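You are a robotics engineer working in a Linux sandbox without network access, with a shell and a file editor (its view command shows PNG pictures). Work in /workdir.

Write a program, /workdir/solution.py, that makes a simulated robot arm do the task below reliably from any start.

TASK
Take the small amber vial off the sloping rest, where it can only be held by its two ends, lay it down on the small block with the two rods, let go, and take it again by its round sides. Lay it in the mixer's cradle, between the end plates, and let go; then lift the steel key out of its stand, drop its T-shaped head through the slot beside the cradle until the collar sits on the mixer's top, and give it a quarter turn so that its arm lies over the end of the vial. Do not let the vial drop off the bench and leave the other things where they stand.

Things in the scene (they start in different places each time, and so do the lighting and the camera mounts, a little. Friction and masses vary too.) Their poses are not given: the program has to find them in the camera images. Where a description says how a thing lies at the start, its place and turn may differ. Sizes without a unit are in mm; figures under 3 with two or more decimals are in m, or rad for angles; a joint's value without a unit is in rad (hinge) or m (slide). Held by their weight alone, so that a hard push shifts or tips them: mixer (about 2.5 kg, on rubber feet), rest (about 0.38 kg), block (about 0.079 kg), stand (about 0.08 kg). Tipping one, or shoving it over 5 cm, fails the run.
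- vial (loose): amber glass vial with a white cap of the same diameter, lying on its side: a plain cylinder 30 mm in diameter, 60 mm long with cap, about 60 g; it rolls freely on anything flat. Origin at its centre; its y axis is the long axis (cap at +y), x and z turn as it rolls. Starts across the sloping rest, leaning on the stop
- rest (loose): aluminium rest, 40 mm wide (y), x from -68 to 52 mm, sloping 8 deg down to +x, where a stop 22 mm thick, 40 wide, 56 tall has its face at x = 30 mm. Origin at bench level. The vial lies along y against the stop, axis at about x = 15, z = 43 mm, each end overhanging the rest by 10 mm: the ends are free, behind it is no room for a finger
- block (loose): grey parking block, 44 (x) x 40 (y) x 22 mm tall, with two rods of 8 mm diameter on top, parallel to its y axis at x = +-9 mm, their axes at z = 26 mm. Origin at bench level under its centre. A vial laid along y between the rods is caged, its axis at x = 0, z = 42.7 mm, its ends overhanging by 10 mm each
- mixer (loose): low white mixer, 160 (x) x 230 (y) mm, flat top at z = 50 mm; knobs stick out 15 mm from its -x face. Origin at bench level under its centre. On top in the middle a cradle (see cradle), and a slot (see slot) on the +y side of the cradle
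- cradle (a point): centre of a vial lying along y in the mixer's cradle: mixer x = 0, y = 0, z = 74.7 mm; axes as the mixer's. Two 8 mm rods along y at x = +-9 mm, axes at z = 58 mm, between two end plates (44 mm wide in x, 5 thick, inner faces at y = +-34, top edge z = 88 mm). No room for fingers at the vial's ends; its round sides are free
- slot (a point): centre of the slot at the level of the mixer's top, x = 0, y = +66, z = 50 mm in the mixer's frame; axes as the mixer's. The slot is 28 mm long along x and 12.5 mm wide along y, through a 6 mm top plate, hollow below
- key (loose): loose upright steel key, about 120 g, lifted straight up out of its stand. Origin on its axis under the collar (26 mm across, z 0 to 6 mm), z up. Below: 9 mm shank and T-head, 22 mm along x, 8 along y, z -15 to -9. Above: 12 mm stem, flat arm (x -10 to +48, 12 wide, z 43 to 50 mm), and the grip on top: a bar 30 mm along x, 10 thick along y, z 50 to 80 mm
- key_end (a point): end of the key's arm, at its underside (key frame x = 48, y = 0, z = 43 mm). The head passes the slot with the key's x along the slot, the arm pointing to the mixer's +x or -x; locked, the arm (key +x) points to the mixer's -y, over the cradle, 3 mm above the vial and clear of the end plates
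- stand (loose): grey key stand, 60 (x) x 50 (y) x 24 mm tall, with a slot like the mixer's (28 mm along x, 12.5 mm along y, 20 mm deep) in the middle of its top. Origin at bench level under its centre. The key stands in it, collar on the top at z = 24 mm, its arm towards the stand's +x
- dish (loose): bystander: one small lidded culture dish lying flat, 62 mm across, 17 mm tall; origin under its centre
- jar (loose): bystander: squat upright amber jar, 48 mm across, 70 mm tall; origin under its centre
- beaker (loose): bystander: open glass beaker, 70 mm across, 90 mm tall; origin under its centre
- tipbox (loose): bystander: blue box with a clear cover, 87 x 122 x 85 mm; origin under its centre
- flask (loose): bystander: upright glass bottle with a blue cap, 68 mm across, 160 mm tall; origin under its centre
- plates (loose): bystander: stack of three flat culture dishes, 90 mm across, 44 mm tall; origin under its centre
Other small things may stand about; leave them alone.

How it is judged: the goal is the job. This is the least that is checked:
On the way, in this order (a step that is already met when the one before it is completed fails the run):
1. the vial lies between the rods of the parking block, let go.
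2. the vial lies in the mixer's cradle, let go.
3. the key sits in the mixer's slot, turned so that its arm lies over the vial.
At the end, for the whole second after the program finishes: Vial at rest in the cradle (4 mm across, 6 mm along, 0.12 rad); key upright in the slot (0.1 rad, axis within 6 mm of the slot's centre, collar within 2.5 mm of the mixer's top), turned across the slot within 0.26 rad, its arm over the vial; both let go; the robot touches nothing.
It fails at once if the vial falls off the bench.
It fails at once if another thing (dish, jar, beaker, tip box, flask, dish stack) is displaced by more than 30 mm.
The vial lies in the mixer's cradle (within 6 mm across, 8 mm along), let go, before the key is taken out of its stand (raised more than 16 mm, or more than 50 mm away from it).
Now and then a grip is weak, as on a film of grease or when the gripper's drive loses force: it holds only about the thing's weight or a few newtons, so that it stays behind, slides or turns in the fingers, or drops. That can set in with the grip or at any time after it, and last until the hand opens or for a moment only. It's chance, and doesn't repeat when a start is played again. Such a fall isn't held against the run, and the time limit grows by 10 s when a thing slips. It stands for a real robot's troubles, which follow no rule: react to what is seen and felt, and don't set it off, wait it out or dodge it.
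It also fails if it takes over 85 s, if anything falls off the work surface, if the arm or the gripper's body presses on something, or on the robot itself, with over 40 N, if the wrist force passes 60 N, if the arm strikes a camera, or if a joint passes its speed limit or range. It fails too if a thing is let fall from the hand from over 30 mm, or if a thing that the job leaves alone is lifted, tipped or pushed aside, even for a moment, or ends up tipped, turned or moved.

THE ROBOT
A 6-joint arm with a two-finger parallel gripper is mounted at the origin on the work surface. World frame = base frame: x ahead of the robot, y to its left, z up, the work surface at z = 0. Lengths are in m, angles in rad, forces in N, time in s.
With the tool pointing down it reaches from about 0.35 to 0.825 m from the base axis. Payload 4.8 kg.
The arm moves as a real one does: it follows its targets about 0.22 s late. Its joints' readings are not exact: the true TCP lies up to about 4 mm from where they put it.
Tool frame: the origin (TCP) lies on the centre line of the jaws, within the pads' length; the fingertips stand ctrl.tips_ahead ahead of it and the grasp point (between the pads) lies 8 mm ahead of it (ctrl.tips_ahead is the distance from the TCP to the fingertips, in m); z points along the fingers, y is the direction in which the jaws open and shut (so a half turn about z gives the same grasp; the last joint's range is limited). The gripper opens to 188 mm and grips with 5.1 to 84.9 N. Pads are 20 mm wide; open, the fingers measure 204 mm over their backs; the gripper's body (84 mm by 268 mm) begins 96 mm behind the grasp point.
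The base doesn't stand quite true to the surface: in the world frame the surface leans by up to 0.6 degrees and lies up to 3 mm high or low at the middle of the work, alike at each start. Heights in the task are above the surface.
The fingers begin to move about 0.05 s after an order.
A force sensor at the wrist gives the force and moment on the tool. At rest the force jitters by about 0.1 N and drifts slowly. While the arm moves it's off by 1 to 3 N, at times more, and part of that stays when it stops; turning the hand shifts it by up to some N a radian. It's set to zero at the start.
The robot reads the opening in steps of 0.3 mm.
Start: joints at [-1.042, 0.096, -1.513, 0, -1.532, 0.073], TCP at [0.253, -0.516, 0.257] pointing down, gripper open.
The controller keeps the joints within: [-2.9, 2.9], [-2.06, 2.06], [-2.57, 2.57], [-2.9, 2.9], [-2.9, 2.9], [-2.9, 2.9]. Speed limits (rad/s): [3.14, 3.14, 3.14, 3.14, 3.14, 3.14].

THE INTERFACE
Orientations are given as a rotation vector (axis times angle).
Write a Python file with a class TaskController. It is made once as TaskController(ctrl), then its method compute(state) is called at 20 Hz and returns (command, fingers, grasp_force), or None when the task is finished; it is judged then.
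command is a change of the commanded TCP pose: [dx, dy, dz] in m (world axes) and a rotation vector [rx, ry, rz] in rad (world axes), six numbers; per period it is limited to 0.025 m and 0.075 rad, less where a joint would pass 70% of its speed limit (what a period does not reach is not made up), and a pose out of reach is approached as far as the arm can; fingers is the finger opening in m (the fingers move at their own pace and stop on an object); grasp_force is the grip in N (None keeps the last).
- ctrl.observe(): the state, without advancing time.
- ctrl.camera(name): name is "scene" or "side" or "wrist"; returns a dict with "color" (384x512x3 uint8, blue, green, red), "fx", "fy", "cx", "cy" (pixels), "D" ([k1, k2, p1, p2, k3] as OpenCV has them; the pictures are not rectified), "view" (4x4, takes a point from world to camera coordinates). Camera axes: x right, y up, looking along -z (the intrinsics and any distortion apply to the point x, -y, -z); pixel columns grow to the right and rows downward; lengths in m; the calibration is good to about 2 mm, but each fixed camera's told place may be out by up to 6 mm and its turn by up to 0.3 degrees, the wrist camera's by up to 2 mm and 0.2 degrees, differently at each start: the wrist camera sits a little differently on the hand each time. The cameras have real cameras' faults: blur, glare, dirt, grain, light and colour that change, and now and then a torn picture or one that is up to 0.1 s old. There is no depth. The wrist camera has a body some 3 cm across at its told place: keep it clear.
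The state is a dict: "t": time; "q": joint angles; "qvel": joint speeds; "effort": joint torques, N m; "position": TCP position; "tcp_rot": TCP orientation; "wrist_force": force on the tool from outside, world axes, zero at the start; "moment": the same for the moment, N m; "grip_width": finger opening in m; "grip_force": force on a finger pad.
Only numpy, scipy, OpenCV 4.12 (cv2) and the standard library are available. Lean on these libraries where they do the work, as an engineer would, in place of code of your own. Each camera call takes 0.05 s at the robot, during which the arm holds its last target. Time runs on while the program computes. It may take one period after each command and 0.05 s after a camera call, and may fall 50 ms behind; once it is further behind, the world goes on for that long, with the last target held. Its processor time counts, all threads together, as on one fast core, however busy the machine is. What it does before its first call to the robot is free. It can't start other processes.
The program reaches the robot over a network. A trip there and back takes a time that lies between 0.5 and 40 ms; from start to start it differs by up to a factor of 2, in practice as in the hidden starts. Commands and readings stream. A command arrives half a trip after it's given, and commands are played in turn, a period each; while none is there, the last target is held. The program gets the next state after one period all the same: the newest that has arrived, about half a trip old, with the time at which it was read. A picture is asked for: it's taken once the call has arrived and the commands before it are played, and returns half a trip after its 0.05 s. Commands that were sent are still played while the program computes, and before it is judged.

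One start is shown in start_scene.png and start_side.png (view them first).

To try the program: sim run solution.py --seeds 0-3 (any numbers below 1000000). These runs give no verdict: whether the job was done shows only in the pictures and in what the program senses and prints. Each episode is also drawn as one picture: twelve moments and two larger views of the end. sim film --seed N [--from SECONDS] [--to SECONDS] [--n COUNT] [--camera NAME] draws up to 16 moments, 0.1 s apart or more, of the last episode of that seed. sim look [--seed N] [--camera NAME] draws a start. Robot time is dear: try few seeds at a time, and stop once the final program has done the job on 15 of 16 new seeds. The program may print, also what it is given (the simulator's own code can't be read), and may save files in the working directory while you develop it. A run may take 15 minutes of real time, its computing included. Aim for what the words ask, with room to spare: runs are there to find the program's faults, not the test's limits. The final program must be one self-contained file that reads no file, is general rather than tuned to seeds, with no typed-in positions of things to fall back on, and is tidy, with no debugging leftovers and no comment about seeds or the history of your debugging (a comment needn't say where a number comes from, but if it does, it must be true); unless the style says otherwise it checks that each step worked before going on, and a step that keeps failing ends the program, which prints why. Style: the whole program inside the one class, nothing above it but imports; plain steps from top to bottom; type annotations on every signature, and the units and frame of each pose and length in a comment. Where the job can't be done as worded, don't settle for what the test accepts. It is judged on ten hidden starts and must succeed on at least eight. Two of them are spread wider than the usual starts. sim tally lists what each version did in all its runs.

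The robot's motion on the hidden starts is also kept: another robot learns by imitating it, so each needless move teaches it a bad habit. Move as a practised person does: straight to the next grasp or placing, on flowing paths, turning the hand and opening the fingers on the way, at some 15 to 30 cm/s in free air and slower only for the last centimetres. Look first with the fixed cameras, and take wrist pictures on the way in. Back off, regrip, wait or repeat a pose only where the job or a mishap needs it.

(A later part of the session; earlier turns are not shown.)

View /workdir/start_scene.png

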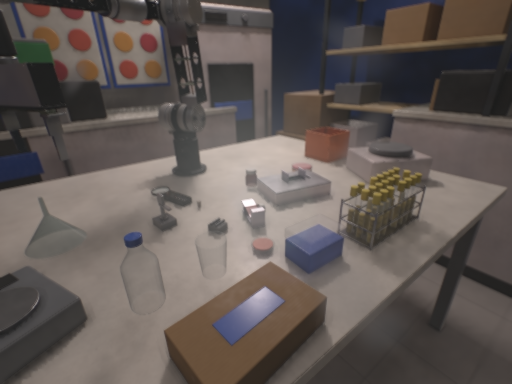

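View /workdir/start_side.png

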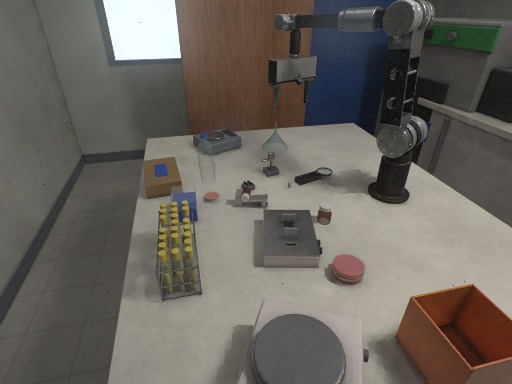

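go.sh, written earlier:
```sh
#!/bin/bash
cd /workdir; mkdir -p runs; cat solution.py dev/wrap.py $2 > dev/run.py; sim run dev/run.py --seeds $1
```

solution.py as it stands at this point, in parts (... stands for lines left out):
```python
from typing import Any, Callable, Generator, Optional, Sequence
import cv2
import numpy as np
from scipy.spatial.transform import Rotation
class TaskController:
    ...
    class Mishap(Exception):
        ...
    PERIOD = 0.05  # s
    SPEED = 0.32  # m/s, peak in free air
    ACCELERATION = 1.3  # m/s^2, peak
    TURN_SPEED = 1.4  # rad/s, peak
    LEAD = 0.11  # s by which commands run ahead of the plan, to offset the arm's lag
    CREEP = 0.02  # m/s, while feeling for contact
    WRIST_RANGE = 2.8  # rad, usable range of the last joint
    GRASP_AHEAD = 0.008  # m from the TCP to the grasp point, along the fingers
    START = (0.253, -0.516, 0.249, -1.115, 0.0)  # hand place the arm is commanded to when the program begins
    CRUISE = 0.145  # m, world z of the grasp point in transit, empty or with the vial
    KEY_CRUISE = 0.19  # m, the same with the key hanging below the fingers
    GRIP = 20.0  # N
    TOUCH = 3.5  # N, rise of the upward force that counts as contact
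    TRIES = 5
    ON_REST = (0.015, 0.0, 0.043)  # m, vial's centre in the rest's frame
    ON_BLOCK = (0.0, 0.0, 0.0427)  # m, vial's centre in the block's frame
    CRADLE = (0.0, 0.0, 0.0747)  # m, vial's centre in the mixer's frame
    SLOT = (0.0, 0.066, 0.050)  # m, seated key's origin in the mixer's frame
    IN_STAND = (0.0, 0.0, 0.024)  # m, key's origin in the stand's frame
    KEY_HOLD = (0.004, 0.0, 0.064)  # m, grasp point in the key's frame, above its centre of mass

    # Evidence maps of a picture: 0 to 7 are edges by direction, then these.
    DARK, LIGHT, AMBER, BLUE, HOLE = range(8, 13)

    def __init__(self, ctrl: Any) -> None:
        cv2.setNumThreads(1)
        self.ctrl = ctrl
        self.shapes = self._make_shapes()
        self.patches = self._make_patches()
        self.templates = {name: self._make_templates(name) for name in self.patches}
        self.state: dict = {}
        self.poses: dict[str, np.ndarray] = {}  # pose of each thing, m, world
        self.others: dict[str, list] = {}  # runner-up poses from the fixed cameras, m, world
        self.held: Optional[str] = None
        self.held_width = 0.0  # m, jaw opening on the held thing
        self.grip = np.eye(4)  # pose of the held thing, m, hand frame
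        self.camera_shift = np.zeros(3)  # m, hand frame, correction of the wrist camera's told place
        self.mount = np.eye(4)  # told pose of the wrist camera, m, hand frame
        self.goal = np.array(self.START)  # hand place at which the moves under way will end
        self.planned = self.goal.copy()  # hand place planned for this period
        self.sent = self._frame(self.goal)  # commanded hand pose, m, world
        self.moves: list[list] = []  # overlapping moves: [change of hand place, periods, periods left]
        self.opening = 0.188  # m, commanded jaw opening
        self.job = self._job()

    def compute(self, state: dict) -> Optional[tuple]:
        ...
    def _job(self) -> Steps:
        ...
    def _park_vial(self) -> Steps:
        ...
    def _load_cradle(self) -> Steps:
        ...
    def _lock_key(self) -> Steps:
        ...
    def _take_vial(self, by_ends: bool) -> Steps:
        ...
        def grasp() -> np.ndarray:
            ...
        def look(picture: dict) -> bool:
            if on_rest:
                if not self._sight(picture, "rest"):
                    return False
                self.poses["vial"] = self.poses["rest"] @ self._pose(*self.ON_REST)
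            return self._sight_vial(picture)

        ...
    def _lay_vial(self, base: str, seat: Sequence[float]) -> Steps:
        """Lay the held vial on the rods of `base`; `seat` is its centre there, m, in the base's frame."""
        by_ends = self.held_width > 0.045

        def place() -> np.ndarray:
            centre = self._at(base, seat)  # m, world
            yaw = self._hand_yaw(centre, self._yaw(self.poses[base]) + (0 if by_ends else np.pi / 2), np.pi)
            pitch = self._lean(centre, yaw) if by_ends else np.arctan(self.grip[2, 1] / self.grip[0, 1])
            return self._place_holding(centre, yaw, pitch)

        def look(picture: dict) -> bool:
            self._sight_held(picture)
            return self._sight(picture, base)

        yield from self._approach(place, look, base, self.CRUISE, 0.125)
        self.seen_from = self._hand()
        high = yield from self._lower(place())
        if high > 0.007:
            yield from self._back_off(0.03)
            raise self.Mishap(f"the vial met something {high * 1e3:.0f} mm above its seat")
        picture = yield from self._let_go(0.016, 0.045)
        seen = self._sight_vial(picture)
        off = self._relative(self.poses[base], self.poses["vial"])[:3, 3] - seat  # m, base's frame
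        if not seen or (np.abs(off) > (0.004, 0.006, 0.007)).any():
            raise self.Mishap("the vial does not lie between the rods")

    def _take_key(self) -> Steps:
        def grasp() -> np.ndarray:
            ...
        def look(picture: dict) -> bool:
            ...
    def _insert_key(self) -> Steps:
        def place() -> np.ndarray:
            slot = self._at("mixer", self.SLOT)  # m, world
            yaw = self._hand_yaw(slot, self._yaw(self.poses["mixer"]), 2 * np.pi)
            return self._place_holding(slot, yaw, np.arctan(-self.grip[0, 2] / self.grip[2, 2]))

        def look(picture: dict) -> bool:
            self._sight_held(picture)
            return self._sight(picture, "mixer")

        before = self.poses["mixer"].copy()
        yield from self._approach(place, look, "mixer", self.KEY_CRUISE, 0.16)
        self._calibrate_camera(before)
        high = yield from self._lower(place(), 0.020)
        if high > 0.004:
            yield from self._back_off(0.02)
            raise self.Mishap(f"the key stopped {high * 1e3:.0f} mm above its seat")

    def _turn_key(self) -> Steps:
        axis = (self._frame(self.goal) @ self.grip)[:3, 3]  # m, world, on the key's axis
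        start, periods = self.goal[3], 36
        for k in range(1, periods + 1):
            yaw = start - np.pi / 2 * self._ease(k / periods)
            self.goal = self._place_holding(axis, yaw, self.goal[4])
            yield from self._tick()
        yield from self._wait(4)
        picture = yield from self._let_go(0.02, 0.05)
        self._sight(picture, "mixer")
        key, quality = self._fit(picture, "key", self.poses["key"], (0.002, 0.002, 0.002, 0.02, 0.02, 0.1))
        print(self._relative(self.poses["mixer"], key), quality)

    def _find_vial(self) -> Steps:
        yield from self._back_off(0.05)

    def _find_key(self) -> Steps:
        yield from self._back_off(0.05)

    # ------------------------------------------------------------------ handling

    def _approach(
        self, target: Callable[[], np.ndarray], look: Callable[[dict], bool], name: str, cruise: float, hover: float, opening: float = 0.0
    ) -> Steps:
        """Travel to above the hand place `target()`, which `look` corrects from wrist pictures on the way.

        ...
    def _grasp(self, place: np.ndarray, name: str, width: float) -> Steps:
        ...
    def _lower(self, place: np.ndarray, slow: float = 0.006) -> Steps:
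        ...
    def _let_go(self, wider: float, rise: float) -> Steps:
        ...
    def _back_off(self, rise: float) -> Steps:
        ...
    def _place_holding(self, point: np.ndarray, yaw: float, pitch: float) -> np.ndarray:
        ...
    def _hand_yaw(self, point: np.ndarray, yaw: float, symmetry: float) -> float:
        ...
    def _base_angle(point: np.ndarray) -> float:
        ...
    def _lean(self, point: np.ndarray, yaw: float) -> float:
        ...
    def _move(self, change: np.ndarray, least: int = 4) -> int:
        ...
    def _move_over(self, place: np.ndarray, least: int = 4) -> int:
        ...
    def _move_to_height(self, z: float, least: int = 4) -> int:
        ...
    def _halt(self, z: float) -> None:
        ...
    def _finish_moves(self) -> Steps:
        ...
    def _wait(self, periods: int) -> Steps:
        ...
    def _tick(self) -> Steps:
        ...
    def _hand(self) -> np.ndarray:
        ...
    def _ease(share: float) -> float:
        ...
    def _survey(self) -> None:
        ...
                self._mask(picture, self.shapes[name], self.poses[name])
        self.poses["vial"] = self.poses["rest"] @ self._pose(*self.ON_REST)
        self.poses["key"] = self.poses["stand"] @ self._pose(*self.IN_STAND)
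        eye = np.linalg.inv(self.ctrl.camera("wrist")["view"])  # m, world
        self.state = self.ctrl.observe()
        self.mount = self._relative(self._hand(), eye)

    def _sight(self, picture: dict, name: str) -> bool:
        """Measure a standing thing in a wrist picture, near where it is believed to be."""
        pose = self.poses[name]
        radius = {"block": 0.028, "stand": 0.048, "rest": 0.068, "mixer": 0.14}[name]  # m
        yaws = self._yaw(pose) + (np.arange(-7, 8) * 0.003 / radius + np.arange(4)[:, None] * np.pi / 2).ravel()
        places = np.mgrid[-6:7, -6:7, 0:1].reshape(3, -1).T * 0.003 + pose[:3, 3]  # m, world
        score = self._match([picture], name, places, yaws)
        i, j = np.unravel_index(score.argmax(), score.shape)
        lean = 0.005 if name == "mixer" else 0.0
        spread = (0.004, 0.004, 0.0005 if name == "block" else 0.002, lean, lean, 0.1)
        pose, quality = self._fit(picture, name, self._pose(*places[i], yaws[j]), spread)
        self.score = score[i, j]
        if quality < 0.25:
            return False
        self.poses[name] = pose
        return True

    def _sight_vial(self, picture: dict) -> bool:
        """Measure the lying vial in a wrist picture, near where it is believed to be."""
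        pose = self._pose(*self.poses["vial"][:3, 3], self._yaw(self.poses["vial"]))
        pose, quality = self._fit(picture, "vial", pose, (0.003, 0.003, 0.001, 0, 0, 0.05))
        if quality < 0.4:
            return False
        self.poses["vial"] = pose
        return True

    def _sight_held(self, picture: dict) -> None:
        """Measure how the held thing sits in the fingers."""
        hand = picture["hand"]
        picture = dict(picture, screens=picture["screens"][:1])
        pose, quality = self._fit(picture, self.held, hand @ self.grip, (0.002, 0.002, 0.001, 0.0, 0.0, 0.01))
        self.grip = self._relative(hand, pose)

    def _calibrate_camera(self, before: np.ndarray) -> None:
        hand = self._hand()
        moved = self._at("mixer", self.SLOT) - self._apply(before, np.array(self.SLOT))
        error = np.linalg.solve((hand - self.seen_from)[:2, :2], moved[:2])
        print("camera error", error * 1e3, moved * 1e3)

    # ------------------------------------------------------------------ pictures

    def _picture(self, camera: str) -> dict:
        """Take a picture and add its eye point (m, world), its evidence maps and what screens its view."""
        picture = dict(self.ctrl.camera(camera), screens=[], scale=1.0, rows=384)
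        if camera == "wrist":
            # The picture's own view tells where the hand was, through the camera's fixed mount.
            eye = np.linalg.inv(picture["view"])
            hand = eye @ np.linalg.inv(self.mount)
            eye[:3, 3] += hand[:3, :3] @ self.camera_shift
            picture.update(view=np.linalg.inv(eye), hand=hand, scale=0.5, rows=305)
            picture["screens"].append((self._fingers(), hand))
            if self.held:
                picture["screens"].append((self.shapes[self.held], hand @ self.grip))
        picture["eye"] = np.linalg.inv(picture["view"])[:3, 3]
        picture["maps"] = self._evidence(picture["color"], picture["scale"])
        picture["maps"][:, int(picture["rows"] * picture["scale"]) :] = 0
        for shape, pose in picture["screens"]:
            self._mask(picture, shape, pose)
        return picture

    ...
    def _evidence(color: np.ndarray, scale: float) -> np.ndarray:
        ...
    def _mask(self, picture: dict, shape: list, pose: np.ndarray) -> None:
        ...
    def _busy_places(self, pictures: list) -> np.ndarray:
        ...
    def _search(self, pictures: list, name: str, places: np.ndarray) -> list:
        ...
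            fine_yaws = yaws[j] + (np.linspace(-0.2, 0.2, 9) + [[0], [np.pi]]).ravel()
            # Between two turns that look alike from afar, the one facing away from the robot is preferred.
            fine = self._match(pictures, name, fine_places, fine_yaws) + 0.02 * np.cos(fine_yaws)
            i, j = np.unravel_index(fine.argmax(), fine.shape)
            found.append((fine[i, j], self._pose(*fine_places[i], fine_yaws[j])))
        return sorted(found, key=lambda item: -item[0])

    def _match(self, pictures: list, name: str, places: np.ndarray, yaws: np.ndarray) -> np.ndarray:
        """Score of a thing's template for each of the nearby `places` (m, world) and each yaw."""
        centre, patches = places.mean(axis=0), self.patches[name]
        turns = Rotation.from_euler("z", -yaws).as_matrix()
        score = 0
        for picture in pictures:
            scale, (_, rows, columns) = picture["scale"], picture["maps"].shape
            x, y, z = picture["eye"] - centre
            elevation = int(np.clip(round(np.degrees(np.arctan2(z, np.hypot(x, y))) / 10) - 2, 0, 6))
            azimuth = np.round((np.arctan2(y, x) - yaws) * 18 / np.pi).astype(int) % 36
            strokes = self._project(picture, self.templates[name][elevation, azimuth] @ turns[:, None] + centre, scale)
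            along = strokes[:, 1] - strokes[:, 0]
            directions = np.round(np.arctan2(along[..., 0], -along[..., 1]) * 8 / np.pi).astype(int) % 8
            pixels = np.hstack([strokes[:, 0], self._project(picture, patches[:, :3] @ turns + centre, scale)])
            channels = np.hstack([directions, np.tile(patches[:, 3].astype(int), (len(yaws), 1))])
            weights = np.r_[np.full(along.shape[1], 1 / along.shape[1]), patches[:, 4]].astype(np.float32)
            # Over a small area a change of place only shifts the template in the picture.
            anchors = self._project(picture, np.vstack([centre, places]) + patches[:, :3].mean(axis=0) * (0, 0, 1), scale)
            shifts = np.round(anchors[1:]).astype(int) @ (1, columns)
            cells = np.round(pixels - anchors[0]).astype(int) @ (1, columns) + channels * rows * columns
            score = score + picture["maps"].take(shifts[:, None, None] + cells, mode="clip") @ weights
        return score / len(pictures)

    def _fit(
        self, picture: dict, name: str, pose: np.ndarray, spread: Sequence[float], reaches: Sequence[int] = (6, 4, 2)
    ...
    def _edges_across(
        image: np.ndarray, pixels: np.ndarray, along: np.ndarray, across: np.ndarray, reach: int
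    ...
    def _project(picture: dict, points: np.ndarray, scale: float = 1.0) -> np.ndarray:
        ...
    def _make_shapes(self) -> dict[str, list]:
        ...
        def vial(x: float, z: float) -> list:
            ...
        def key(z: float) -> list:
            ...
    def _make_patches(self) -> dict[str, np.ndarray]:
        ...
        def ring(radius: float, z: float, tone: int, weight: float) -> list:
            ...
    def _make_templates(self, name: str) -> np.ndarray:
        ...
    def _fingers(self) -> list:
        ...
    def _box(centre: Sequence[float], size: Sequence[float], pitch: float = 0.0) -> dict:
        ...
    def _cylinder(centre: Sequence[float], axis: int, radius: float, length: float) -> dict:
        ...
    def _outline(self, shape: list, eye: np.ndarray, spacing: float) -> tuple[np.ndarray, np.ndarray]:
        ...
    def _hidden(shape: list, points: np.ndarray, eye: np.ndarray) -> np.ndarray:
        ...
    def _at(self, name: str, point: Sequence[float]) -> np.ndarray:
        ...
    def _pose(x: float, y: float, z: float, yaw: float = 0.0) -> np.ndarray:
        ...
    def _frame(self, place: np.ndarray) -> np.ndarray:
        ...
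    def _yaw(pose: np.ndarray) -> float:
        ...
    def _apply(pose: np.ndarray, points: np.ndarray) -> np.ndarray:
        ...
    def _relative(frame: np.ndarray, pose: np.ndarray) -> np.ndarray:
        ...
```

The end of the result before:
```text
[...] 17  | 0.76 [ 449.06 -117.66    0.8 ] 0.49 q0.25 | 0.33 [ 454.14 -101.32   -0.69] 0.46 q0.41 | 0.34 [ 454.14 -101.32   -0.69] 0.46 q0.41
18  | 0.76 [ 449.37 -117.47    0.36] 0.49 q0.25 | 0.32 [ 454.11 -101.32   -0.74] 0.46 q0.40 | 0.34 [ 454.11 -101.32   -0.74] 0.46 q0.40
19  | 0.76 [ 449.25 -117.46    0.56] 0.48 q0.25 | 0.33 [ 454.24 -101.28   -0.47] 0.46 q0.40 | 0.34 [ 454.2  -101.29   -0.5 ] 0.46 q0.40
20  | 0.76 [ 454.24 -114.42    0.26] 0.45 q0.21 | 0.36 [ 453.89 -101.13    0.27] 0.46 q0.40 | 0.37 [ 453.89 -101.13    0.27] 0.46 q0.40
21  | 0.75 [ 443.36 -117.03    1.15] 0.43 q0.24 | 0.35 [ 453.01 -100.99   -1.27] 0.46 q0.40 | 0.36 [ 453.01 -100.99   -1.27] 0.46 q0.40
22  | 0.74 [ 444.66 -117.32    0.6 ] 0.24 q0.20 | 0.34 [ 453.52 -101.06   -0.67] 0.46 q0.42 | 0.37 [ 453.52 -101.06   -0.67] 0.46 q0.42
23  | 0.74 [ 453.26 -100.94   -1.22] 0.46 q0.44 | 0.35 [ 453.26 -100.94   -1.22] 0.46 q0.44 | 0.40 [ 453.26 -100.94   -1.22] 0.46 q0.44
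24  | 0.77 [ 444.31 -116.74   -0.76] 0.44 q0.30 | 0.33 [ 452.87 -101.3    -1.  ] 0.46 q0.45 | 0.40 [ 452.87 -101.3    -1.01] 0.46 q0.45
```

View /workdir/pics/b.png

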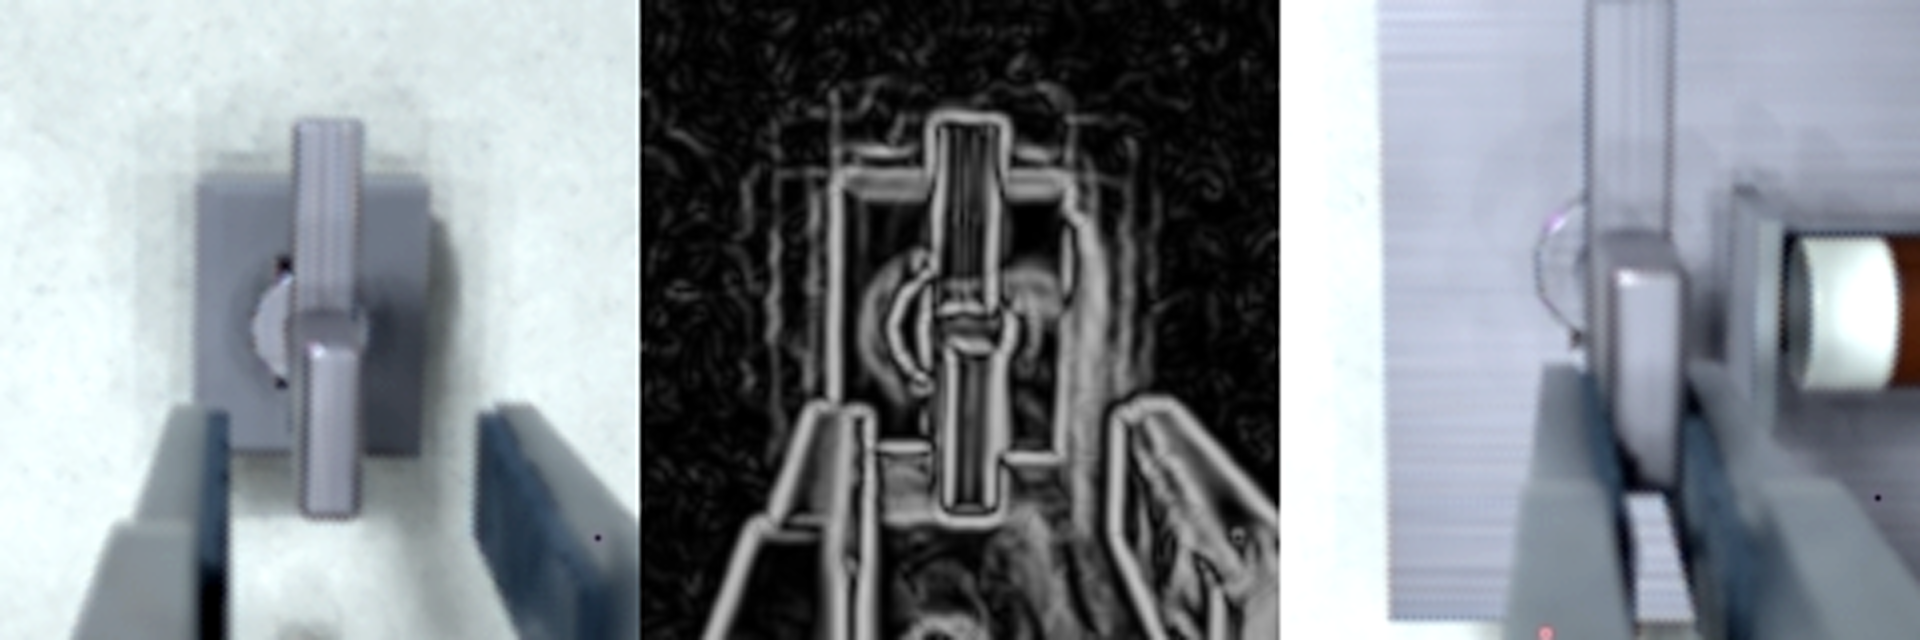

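```bash
cd /workdir; cat > dev/gf.py <<'E'
import pickle,sys
for r in sys.argv[1:]:
    L=pickle.load(open(f'runs/{r}.pkl','rb'))['L'];s='';last=None
    for l in L:
        st=l['st']
        if l['held'] or st['grip_force']>0:
            k=(round(st['grip_width']*1e3),round(st['grip_force']))
            if k!=last: s+=f" {st['t']:.2f}:w{k[0]}g{k[1]}"
            last=k
        elif last: s+=' |';last=None
    print(r,s)
E
python3 dev/gf.py 1 2; python3 dev/an.py 2 25.3 28.6
```

```text
1  3.33:w60g20 3.52:w60g8 3.58:w60g6 3.62:w60g20 | 6.37:w63g0 6.42:w60g20
2  3.67:w60g20 3.88:w60g5 3.92:w60g2 4.12:w60g20 | 9.93:w29g20 11.32:w30g6 11.38:w30g5 11.43:w29g20 | 22.32:w23g0 22.37:w12g11 22.42:w10g20
25.32 [550.1 235.6 165.6] 0.045 [ 1.8  1.9 13.8] -0.001 [-4.1 -2.5] F [-0.6  0.4 -1.2] M [ 0.4 -2.8  1. ] w 9.7 g 19.9 key cpu 0
25.38 [550.1 235.6 163.3] 0.045 [ 2.2  2.1 13. ] -0.001 [-4.9 -2.9] F [ 0.   0.4 -2.4] M [ 4.1 -4.9 -1.3] w 9.7 g 19.9 key cpu 0
25.43 [550.  235.6 160.9] 0.045 [ 1.7  1.8 11.4] -0.001 [-3.  -2.2] F [-1.3  0.6 -3. ] M [ 3.5  3.3 -0.9] w 9.7 g 19.9 key cpu 27
25.54 [549.6 235.7 158.1] 0.044 [1.1 1.3 6.8] 0.000 [-0.7 -0.9] F [-0.8  0.3 -3.3] M [ 1.3  2.9 -1. ] w 9.7 g 19.9 key cpu 0
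25.59 [549.1 235.7 155.1] 0.044 [1.4 1.1 7.7] 0.001 [-0.5 -0.7] F [-1.1  0.1 -2.7] M [ 0.9  3.2 -0.2] w 9.7 g 19.9 key cpu 0
25.64 [548.6 235.8 151.9] 0.043 [1.7 1.  9.1] 0.002 [-0.6 -0.8] F [-0.6  0.5 -2.7] M [1.9 1.8 1.8] w 9.7 g 19.9 key cpu 0
25.69 [548.2 235.8 148.2] 0.043 [ 1.8  0.7 10.4] 0.002 [-0.6 -0.8] F [-0.6 -0.2 -2.2] M [ 0.1 -0.2 -0.8] w 9.7 g 19.9 key cpu 0
25.74 [548.1 235.8 144.6] 0.042 [ 1.4  0.5 11.2] 0.003 [-0.2 -0.6] F [-1.1  0.8 -2.8] M [ 1.   1.8 -0.1] w 9.7 g 19.9 key cpu 0
25.79 [548.1 235.8 141.3] 0.042 [ 0.9  0.2 11.4] 0.002 [ 0.  -0.4] F [-0.8  0.3 -2. ] M [0.5 2.5 0.4] w 9.7 g 19.9 key cpu 0
25.84 [548.1 235.8 138.7] 0.042 [ 0.6  0.1 10.5] 0.001 [ 0.3 -0.3] F [-0.8  0.2 -3. ] M [2.  4.9 1.6] w 9.7 g 19.9 key cpu 0
25.89 [548.1 235.8 136. ] 0.042 [ 0.3 -0.1  9.6] 0.001 [ 0.6 -0.1] F [-1.2  0.4 -2.8] M [-0.3  3.8  0.8] w 9.7 g 19.9 key cpu 0
25.94 [548.1 235.8 134.4] 0.042 [ 0.1 -0.2  7.9] 0.000 [1. 0.] F [-0.9 -0.2 -3.8] M [ 1.3  2.8 -1. ] w 9.7 g 19.9 key cpu 0
25.99 [548.1 235.8 133.4] 0.042 [ 0.1 -0.3  6. ] 0.000 [1.  0.1] F [-1.1  0.5 -3.6] M [2.3 1.7 2.3] w 9.7 g 19.9 key cpu 0
26.04 [548.1 235.8 132.4] 0.042 [ 0.  -0.2  4.5] 0.000 [1.1 0.1] F [-0.8  0.1 -3.6] M [ 2.6  2.4 -0. ] w 9.7 g 19.9 key cpu 1
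26.09 [548.1 235.8 131.4] 0.042 [-0.1 -0.3  3.7] 0.000 [1.4 0.2] F [-1.2  0.8 -4. ] M [1.1 3.1 0.6] w 9.7 g 19.9 key cpu 0
26.14 [548.1 235.8 130.4] 0.042 [ 0.  -0.2  3.5] 0.000 [1.1 0.1] F [-0.9  0.3 -3.2] M [ 1.1  2.8 -1.6] w 9.7 g 19.9 key cpu 0
26.19 [548.1 235.8 129.4] 0.042 [ 0.1 -0.2  3.5] 0.000 [ 0.9 -0. ] F [-1.1  0.3 -2.9] M [ 2.6  3.1 -0.1] w 9.7 g 19.9 key cpu 0
26.24 [548.1 235.8 128.4] 0.042 [ 0.2 -0.2  3.6] 0.000 [ 0.6 -0.1] F [-1.2  0.3 -2.9] M [0.6 2.3 1. ] w 9.7 g 19.9 key cpu 0
26.29 [548.1 235.8 127.4] 0.042 [ 0.1 -0.2  3.6] 0.000 [ 0.7 -0.1] F [-0.9  0.4 -3. ] M [1.7 3.3 0.5] w 9.7 g 19.9 key cpu 0
26.34 [548.1 235.8 126.4] 0.042 [ 0.1 -0.2  3.7] 0.000 [ 0.8 -0.1] F [-0.8  0.4  0.2] M [ 7.6 10.9 -0.6] w 9.7 g 19.9 key cpu 1
26.39 [548.1 235.8 130. ] 0.042 [ 0.  -0.2  0. ] 0.000 [1.  0.1] F [-1.2  0.6  2.3] M [10.   8.7 -0.1] w 9.7 g 19.9 key cpu 0
26.44 [548.1 235.8 131.4] 0.042 [-0.2 -0.4 -1.4] 0.001 [1.6 0.5] F [-1.9  0.9  5.4] M [23.2  9.2  0.6] w 9.7 g 19.9 key cpu 0
26.49 [548.1 235.8 135. ] 0.042 [-0.2 -0.3 -5.1] 0.004 [1.4 0.6] F [-1.4  0.5  6.7] M [10.   3.5  0.4] w 9.7 g 19.9 key cpu 1
26.54 [548.1 235.8 140. ] 0.042 [ -0.3  -0.3 -10.1] 0.004 [1.6 0.7] F [-1.5  0.7  6.6] M [14.3  2.5 -0. ] w 9.7 g 19.9 key cpu 1
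26.59 [548.1 235.8 145. ] 0.042 [ -0.3  -0.3 -15.1] 0.004 [1.8 0.7] F [-1.3  0.8  5.7] M [12.8 -3.9  0.1] w 9.7 g 19.9 key cpu 0
26.64 [548.1 235.8 148.7] 0.042 [  0.   -0.2 -18.5] 0.004 [1.6 0.5] F [ 2.2  1.5 -3.1] M [ 13.7 -44.8  -0.5] w 9.7 g 19.9 key cpu 0
26.69 [548.1 235.8 150. ] 0.042 [ -2.1  -1.2 -18.3] 0.003 [8.5 3.8] F [-0.8  0.  -5.5] M [-2.9  2.3 -0.4] w 9.7 g 19.9 key cpu 0
26.74 [548.1 235.8 151.1] 0.042 [ -4.   -2.3 -14.9] 0.002 [14.4  6.9] F [-1.2 -0.  -3.8] M [0.2 2.2 0.4] w 9.7 g 19.9 key cpu 0
26.79 [548.1 235.8 154. ] 0.042 [ -4.   -2.3 -12.5] 0.002 [14.   6.8] F [-1.2 -0.3 -2.6] M [ 0.7  3.  -0.8] w 9.7 g 19.9 key cpu 1
26.84 [548.1 235.8 157.5] 0.042 [ -2.1  -1.3 -12.3] 0.002 [8.7 4.1] F [-0.9  0.4 -2.2] M [ 3.3  1.7 -2.2] w 9.7 g 19.9 key cpu 0
26.89 [548.1 235.8 160.4] 0.042 [ -0.4  -0.4 -12.4] 0.001 [3.6 1.4] F [-0.3  0.3 -3.5] M [3.5 0.7 0.3] w 9.7 g 19.9 key cpu 0
26.94 [548.1 235.8 161.4] 0.042 [  0.5   0.1 -10.3] 0.001 [1.1 0.1] F [-0.1  0.9 -3.6] M [ 5.7 -2.6  1.2] w 9.7 g 19.9 key cpu 0
26.99 [548.1 235.8 161.4] 0.042 [ 0.2 -0.2 -6.5] 0.001 [1.7 0.4] F [-0.5 -0.1 -2.9] M [ 1.2  2.6 -0.3] w 9.7 g 19.9 key cpu 0
27.04 [548.1 235.8 161.4] 0.042 [ 0.1 -0.1 -3. ] 0.001 [1.3 0.2] F [-1.  -0.  -2.3] M [2.  3.2 1.9] w 9.7 g 19.9 key cpu 0
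27.09 [548.1 235.8 161.4] 0.042 [ 0.3 -0.  -0.9] 0.001 [ 0.5 -0.1] F [-0.9  0.3 -2.3] M [ 1.   1.8 -1.1] w 9.7 g 19.9 key cpu 0
27.14 [548.1 235.8 161.4] 0.042 [ 0.3 -0.  -0.2] 0.001 [ 0.5 -0.2] F [-0.8  0.3 -3. ] M [ 1.2  0.4 -0.2] w 9.7 g 19.9 key cpu 0
27.19 [547.9 235.8 160.8] 0.042 [ 0.2 -0.2  0.5] 0.001 [1.  0.1] F [-1.2  0.1 -3.1] M [1.8 1.5 1.4] w 9.7 g 19.9 key cpu 45
27.31 [547.6 235.8 159.1] 0.042 [ 0.4 -0.2  2.4] 0.001 [1.3 0.2] F [-1.1  0.  -3.1] M [ 1.7  4.4 -2.1] w 9.7 g 19.9 key cpu 0
27.36 [547.2 235.8 156.4] 0.042 [ 0.8 -0.2  5.1] 0.001 [1.3 0.2] F [-0.8  0.1 -3.4] M [2.3 2.8 0.1] w 9.7 g 19.9 key cpu 0
27.41 [546.7 235.7 152.9] 0.042 [ 1.3 -0.1  8.6] 0.001 [1.2 0.1] F [-1.1  0.  -3.3] M [ 0.4  0.6 -1.1] w 9.7 g 19.9 key cpu 0
27.46 [546.4 235.7 149.1] 0.041 [ 1.7 -0.1 12.4] 0.001 [1. 0.] F [-1.1  0.2 -2.8] M [2.5 4.9 0.3] w 9.7 g 19.9 key cpu 0
27.51 [546.2 235.7 145.3] 0.041 [ 2.3  0.2 14.9] 0.000 [-1.2 -1. ] F [-0.6  0.5 -1.6] M [ 2.8  0.2 -0.4] w 9.7 g 19.9 key cpu 0
27.56 [546.2 235.7 141.9] 0.041 [ 2.6  0.3 15.2] -0.000 [-3.2 -2.1] F [-0.5  0.5 -3.9] M [ 4.6 -1.  -0.8] w 9.7 g 19.9 key cpu 0
27.61 [546.2 235.7 139.1] 0.041 [ 2.3  0.1 14.6] -0.001 [-4.2 -2.6] F [-0.   0.2 -3.2] M [ 0.3  2.6 -1.4] w 9.7 g 19.9 key cpu 0
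27.66 [546.2 235.7 136.4] 0.041 [ 1.8 -0.1 14.2] -0.001 [-4.6 -2.8] F [-1.  -0.2 -3. ] M [ 1.3  3.7 -0.4] w 9.7 g 19.9 key cpu 0
27.71 [546.2 235.7 134.8] 0.041 [ 1.3 -0.3 12.7] -0.001 [-4.  -2.5] F [-0.9 -0.2 -2.3] M [1.3 4.4 0.4] w 9.7 g 19.9 key cpu 0
27.76 [546.2 235.7 133.8] 0.041 [ 0.7 -0.7 10.2] -0.001 [-2.4 -1.7] F [-1.  -0.3 -2.9] M [ 0.7  2.9 -1. ] w 9.7 g 19.9 key cpu 1
27.81 [546.2 235.7 132.8] 0.041 [ 0.2 -0.9  7.8] -0.001 [-0.8 -0.9] F [-1.  -0.2 -3.4] M [3.3 5.5 0.3] w 9.7 g 19.9 key cpu 1
27.86 [546.2 235.7 131.8] 0.041 [-0.1 -1.   6.3] -0.001 [ 0.3 -0.4] F [-0.9 -0.  -3.5] M [ 0.2  1.7 -1.4] w 9.7 g 19.9 key cpu 0
27.91 [546.2 235.7 130.8] 0.041 [-0.1 -1.1  5.5] -0.001 [ 0.8 -0.1] F [-0.9  0.3 -3.2] M [ 1.3  4.  -1.4] w 9.7 g 19.9 key cpu 1
27.96 [546.2 235.7 129.8] 0.041 [ 0. -1.  5.] -0.001 [ 0.7 -0.1] F [-0.8  0.1 -2.9] M [2.9 1.1 1.7] w 9.7 g 19.9 key cpu 0
28.01 [546.2 235.7 128.8] 0.041 [ 0.1 -0.9  4.7] -0.001 [ 0.6 -0.1] F [-0.8  0.3 -3.2] M [ 1.3  2.3 -0.9] w 9.7 g 19.9 key cpu 0
28.06 [546.2 235.7 127.8] 0.041 [ 0.2 -0.9  4.4] -0.001 [ 0.7 -0. ] F [-0.8  0.4 -3.1] M [ 0.8  2.1 -2. ] w 9.7 g 19.9 key cpu 0
28.11 [546.2 235.7 126.8] 0.041 [ 0.2 -0.9  4.3] -0.001 [ 0.7 -0. ] F [-0.7  0.1 -3. ] M [ 1.2  2.  -0.3] w 9.7 g 19.9 key cpu 0
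28.16 [546.2 235.7 130.1] 0.041 [ 0.1 -1.   0. ] -0.001 [1.3 0.3] F [-1.1  0.4  1.1] M [13.3  6.9 -1.1] w 9.7 g 19.9 key cpu 0
28.21 [546.2 235.7 131.4] 0.041 [ 0.1 -1.  -1.4] -0.000 [1.3 0.4] F [-2.1  0.   4.5] M [ 8.8 21.8 -0. ] w 9.7 g 19.9 key cpu 0
28.26 [546.2 235.7 135.1] 0.041 [ 0.2 -0.9 -5.1] -0.000 [0.9 0.2] F [-2.6  0.3  5.4] M [ 1.6 34.9 -1.4] w 9.7 g 19.9 key cpu 0
28.31 [546.2 235.7 140.1] 0.041 [  0.2  -0.9 -10.1] -0.000 [0.9 0.2] F [-2.3  0.3  5.5] M [ 2.1 33.   0.7] w 9.7 g 19.9 key cpu 0
28.36 [546.2 235.7 145.1] 0.041 [  0.   -1.  -15.1] -0.001 [1.4 0.4] F [-1.6  0.8  4.4] M [15.9  6.2  2.4] w 9.7 g 19.9 key cpu 1
28.41 [546.2 235.7 148.7] 0.041 [  0.1  -1.  -18.5] 0.001 [2.  0.7] F [-0.8  0.3 -2.7] M [-1.7 -5.3  2. ] w 9.7 g 19.9 key cpu 0
28.46 [546.2 235.7 150.1] 0.041 [  0.1  -1.  -18. ] 0.001 [3.3 1.2] F [ 0.   0.9 -5.1] M [ 1.  -5.   1.6] w 9.7 g 19.9 key cpu 0
28.51 [546.2 235.7 150.1] 0.041 [ -1.1  -1.8 -13.4] 0.000 [7.3 3.3] F [-0.6  0.9 -3.3] M [-1.   1.7  1.4] w 9.7 g 19.9 key cpu 0
```

```bash
cd /workdir; python3 - <<'E'
s=open('solution.py').read()
def rep(a,b):
    global s
    assert a in s,a
    s=s.replace(a,b)
def between(a,b,new):
    global s
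    i=s.index(a);j=s.index(b,i)
    s=s[:i]+new+s[j:]
between("    def _sight(self","    # ------------------------------------------------------------------ pictures",'''    def _sight(self, picture: dict, name: str) -> bool:
        """Measure a thing that is not held in a wrist picture, near where it is believed to be."""
        pose = self.poses[name]
        radius, height_spread, least_quality = self.SIGHTING[name]
        yaws = self._yaw(pose) + (np.arange(-7, 8) * 0.003 / radius + np.arange(4)[:, None] * np.pi / 2).ravel()
        places = np.mgrid[-6:7, -6:7, 0:1].reshape(3, -1).T * 0.003 + pose[:3, 3]  # m, world
        score = self._match([picture], name, places, yaws, tones=name == "vial")
        i, j = np.unravel_index(score.argmax(), score.shape)
        lean = 0.005 if name == "mixer" else 0.0
        spread = (0.004, 0.004, height_spread, lean, lean, 0.1)
        pose, quality = self._fit(picture, name, self._pose(*places[i], yaws[j]), spread)
        if quality < least_quality:
            return False
        self.poses[name] = pose
        return True

    def _sight_held(self, picture: dict) -> None:
        """Measure how the held thing sits between the pads, where it may have slid or turned, and mask it out."""
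        hand, shape = picture["hand"], self.shapes[self.held]
        pitches = np.arange(-5, 6) * 0.07 if self.held_width < 0.045 else np.zeros(1)
        slips = np.tile(np.eye(4), (len(pitches), 17 * 9, 1, 1))  # m, hand frame
        slips[..., :3, :3] = Rotation.from_euler("y", pitches).as_matrix()[:, None]
        slips[..., :3, 3] = np.mgrid[-8:9, 0:1, -6:3].reshape(3, -1).T * (0.0015, 0, 0.003)
        slid = self._best_of(picture, shape, hand @ slips.reshape(-1, 4, 4) @ self.grip, hand @ self.grip)
        turn = self.grip[1, :3] ** 2 * (0.05 if len(pitches) > 1 else 0.0)  # rad, about the jaws' axis
        slid, slid_quality = self._fit(picture, self.held, slid, (0.002, 0.002, 0.003, *turn), (3, 2))
        firm, quality = self._fit(picture, self.held, hand @ self.grip, (0.001, 0.001, 0.0003, 0, 0, 0), (3, 2))
        pose = slid if slid_quality > quality + 0.06 else firm
        self.grip = self._relative(hand, pose)
        picture["screens"].append((shape, pose))
        self._mask(picture, shape, pose)

    def _best_of(self, picture: dict, shape: list, poses: np.ndarray, usual: np.ndarray) -> np.ndarray:
        """Which of `poses`, all near `usual` (m, world), lays the shape's outline best on the picture's edges."""
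        local, along = self._outline(shape, self._apply(np.linalg.inv(usual), picture["eye"]), 0.005)
        points = self._apply(usual, local)  # m, world
        along = self._project(picture, points + 1e-4 * along @ usual[:3, :3].T) - self._project(picture, points)
        directions = np.round(np.arctan2(along[:, 0], -along[:, 1]) * 8 / np.pi).astype(int) % 8
        pixels = self._project(picture, local @ poses[:, :3, :3].swapaxes(1, 2) + poses[:, None, :3, 3], picture["scale"])
        _, rows, columns = picture["maps"].shape
        cells = np.round(pixels).astype(int) @ (1, columns) + directions * rows * columns
        return poses[picture["maps"].take(cells, mode="clip").sum(axis=1).argmax()]

''')
rep('''    # Evidence maps of''','''    # For measuring with the wrist camera: radius (m), doubt about its height (m), least share of outline seen.
    SIGHTING = {
        "vial": (0.034, 0.001, 0.35),
        "rest": (0.068, 0.002, 0.3),
        "block": (0.028, 0.0005, 0.3),
        "stand": (0.048, 0.002, 0.27),
        "mixer": (0.14, 0.002, 0.3),
    }

    # Evidence maps of''')
rep("self._sight_vial(picture)",'self._sight(picture, "vial")')
rep("        self.camera_shift = np.zeros(3)  # m, hand frame, correction of the wrist camera's told place\n","        self.slot_sightings: list = []  # the slot's measured place (m, world) and the hand's turn at the time\n")
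between('''            eye = np.linalg.inv(picture["view"])
            hand = eye''','''        picture["eye"] =''','''            hand = np.linalg.inv(self.mount @ picture["view"])  # m, world
            picture.update(hand=hand, scale=0.5, rows=305, screens=[(self._fingers(), hand)])
''')
rep("places: np.ndarray, yaws: np.ndarray) -> np.ndarray:","places: np.ndarray, yaws: np.ndarray, tones: bool = True) -> np.ndarray:")
rep("patches[:, 4]].astype","patches[:, 4] * tones].astype")
rep("        self.seen_from = self._hand()\n","""        self.slot_sightings = [(self._at("mixer", self.SLOT), self._hand()[:3, :3])]
""")
rep('''        before = self.poses["mixer"].copy()
''','')
rep("        self._calibrate_camera(before)\n","""        self.slot_sightings[1:] = [(self._at("mixer", self.SLOT), self._hand()[:3, :3])]
""")
between("    def _turn_key","    def _find_vial",'''    def _turn_key(self) -> Steps:
        (first, first_turn), (second, second_turn) = self.slot_sightings
        error = np.linalg.solve((second_turn - first_turn)[:2, :2], (second - first)[:2])  # m, hand frame
        print("camera error", error * 1e3, "grip", self.grip[:3, 3] * 1e3)
        self.grip[:2, 3] = self.grip[0, 3] - error[0], 0.0
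        axis = (self._frame(self.goal) @ self.grip)[:3, 3]  # m, world, on the key's axis
        start, periods = self.goal[3], 36
        for k in range(1, periods + 1):
            yaw = start - np.pi / 2 * self._ease(k / periods)
            self.goal = self._place_holding(axis, yaw, self.goal[4])
            yield from self._tick()
        yield from self._wait(3)
        picture = yield from self._let_go(0.02, 0.05)
        key, quality = self._fit(picture, "key", self.poses["key"], (0.002, 0.002, 0.002, 0.02, 0.02, 0.1))
        picture["screens"].append((self.shapes["key"], key))
        self._sight(picture, "mixer")
        self._sight(picture, "vial")
        r = self._relative(self.poses["mixer"], key); v = self._relative(self.poses["mixer"], self.poses["vial"])
        print("key", r[:3, 3] * 1e3, self._yaw(r), r[:2, 2], quality, "vial", v[:3, 3] * 1e3, self._yaw(v))

''')
open('solution.py','w').write(s)
E
dev/go.sh 3-3; python3 dev/an.py 3; python3 dev/gf.py 3
```

View /workdir/pics/a.png

```text
seed 3: ran (12.13 s, 0.57 s of it while the program computed)
  peaks (forces smoothed over 0.04 s; joint_speed as a share of its limit): {'wrist_N': 8.05, 'joint_speed': 0.17}
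  printed:
    4.4 s, trying to park the vial on the block: the jaws closed to 30 mm, not on the vial
    6.0 s, trying to park the vial on the block: the vial is not seen where it should be
    7.5 s, trying to park the vial on the block: the vial is not seen where it should be
    9.2 s, trying to park the vial on the block: the vial is not seen where it should be
    10.8 s, trying to park the vial on the block: the vial is not seen where it should be
    Stopped: could not park the vial on the block in 5 tries.
    saved run 3
seed 3 drawn, picture: /workdir/pics/film_29_3.png
1 run
2 2.00 rest  q 0.55 [ 488.4 -333.1   -1.2] [-16.4   0.    0. ] moved [-0.1 -0.1 -1.2] hand [ 468.4 -364.5  199.1]
2 2.00 vial  q 0.65 [ 502.1 -337.2   41.5] [-17.2   0.    0. ] moved [ 2.3 -2.8 -0.4] hand [ 468.4 -364.5  199.1]
3 2.62 rest  q 0.58 [ 487.9 -333.9   -2.3] [-17.5   0.    0. ] moved [-0.5 -0.8 -1.1] hand [ 504.6 -337.3  138.2]
3 2.62 vial  q 0.22 [ 510.7 -339.8   41.1] [-6.8  0.   0. ] moved [-0.5 -1.4  0.4] hand [ 504.6 -337.3  138.2]
4 2.83 rest  q 0.61 [ 488.1 -334.    -1.2] [-17.3   0.    0. ] moved [ 0.3 -0.   1.1] hand [ 503.6 -336.7  111.9]
4 2.83 vial  q 0.56 [ 497.1 -353.7   41.4] [162.2   0.    0. ] moved [ 3.7 -0.2 -0.4] hand [ 503.6 -336.7  111.9]
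5 3.34 rest  q 0.63 [ 488.5 -333.5   -0.2] [-17.5   0.    0. ] moved [0.4 0.5 1. ] hand [ 494.3 -358.3  109.5]
5 3.34 vial  q 0.56 [ 497.7 -353.2   42.8] [161.7   0.    0. ] moved [ 3.9 -0.1  0.1] hand [ 494.3 -358.3  109.5]
6 5.31 vial  q 0.20 [ 492.6 -363.4   43.2] [159.2   0.    0. ] moved [ 0.9 -1.2  0.4] hand [ 498.  -353.6   93.2]
7 5.53 vial  q 0.20 [ 492.4 -363.2   43. ] [159.2   0.    0. ] moved [ 0.7 -1.1  0.2] hand [ 497.8 -353.6   93.2]
8 5.73 vial  q 0.21 [ 491.5 -362.    42.8] [153.6   0.    0. ] moved [ 2.8 -2.9 -0. ] hand [ 497.9 -353.7   93.6]
9 5.95 vial  q 0.21 [ 491.6 -361.9   42.8] [153.5   0.    0. ] moved [ 2.9 -2.8 -0. ] hand [ 497.9 -353.7   93.7]
10 6.91 vial  q 0.09 [ 484.6 -352.    42.7] [134.3   0.    0. ] moved [-1.1  1.1 -0.1] hand [ 497.9 -353.7  144. ]
11 7.12 vial  q 0.10 [ 484.7 -352.    42.7] [134.4   0.    0. ] moved [-1.   1.2 -0.1] hand [ 497.9 -353.7  144.1]
12 7.34 vial  q 0.09 [ 484.7 -352.    42.7] [134.3   0.    0. ] moved [-1.   1.2 -0.2] hand [ 497.9 -353.7  144.1]
13 7.55 vial  q 0.10 [ 484.7 -351.8   42.7] [133.9   0.    0. ] moved [-1.   1.4 -0.2] hand [ 498.  -353.8  144.1]
14 8.52 vial  q 0.24 [ 503.4 -366.9   42.7] [-150.6    0.     0. ] moved [ 2.8 -1.8 -0.1] hand [ 497.8 -353.6  193.7]
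15 8.73 vial  q 0.23 [ 503.7 -366.7   42.7] [-150.7    0.     0. ] moved [ 3.  -1.6 -0.1] hand [ 497.8 -353.6  193.7]
16 8.95 vial  q 0.23 [ 503.4 -366.9   42.7] [-150.3    0.     0. ] moved [ 2.7 -1.7 -0.1] hand [ 497.8 -353.7  193.7]
17 9.17 vial  q 0.23 [ 503.7 -366.6   42.7] [-150.9    0.     0. ] moved [ 3.  -1.5 -0.1] hand [ 497.8 -353.6  193.7]
18 10.12 vial  q 0.18 [ 507.3 -364.    42.6] [-141.2    0.     0. ] moved [ 6.6  1.2 -0.3] hand [ 497.9 -353.7  244. ]
19 10.34 vial  q 0.18 [ 506.9 -364.8   42.7] [-141.2    0.     0. ] moved [ 6.3  0.4 -0.2] hand [ 497.9 -353.7  243.9]
20 10.56 vial  q 0.18 [ 506.8 -364.4   42.6] [-140.3    0.     0. ] moved [ 6.1  0.8 -0.2] hand [ 497.9 -353.7  244. ]
21 10.77 vial  q 0.19 [ 506.3 -365.4   42.7] [-142.2    0.     0. ] moved [ 5.6 -0.2 -0.1] hand [ 497.9 -353.7  243.9]
3  3.91:w82g5 3.96:w82g0 | 4.16:w69g5 4.21:w58g0 4.26:w46g0 4.31:w34g0 4.36:w30g20 |
```

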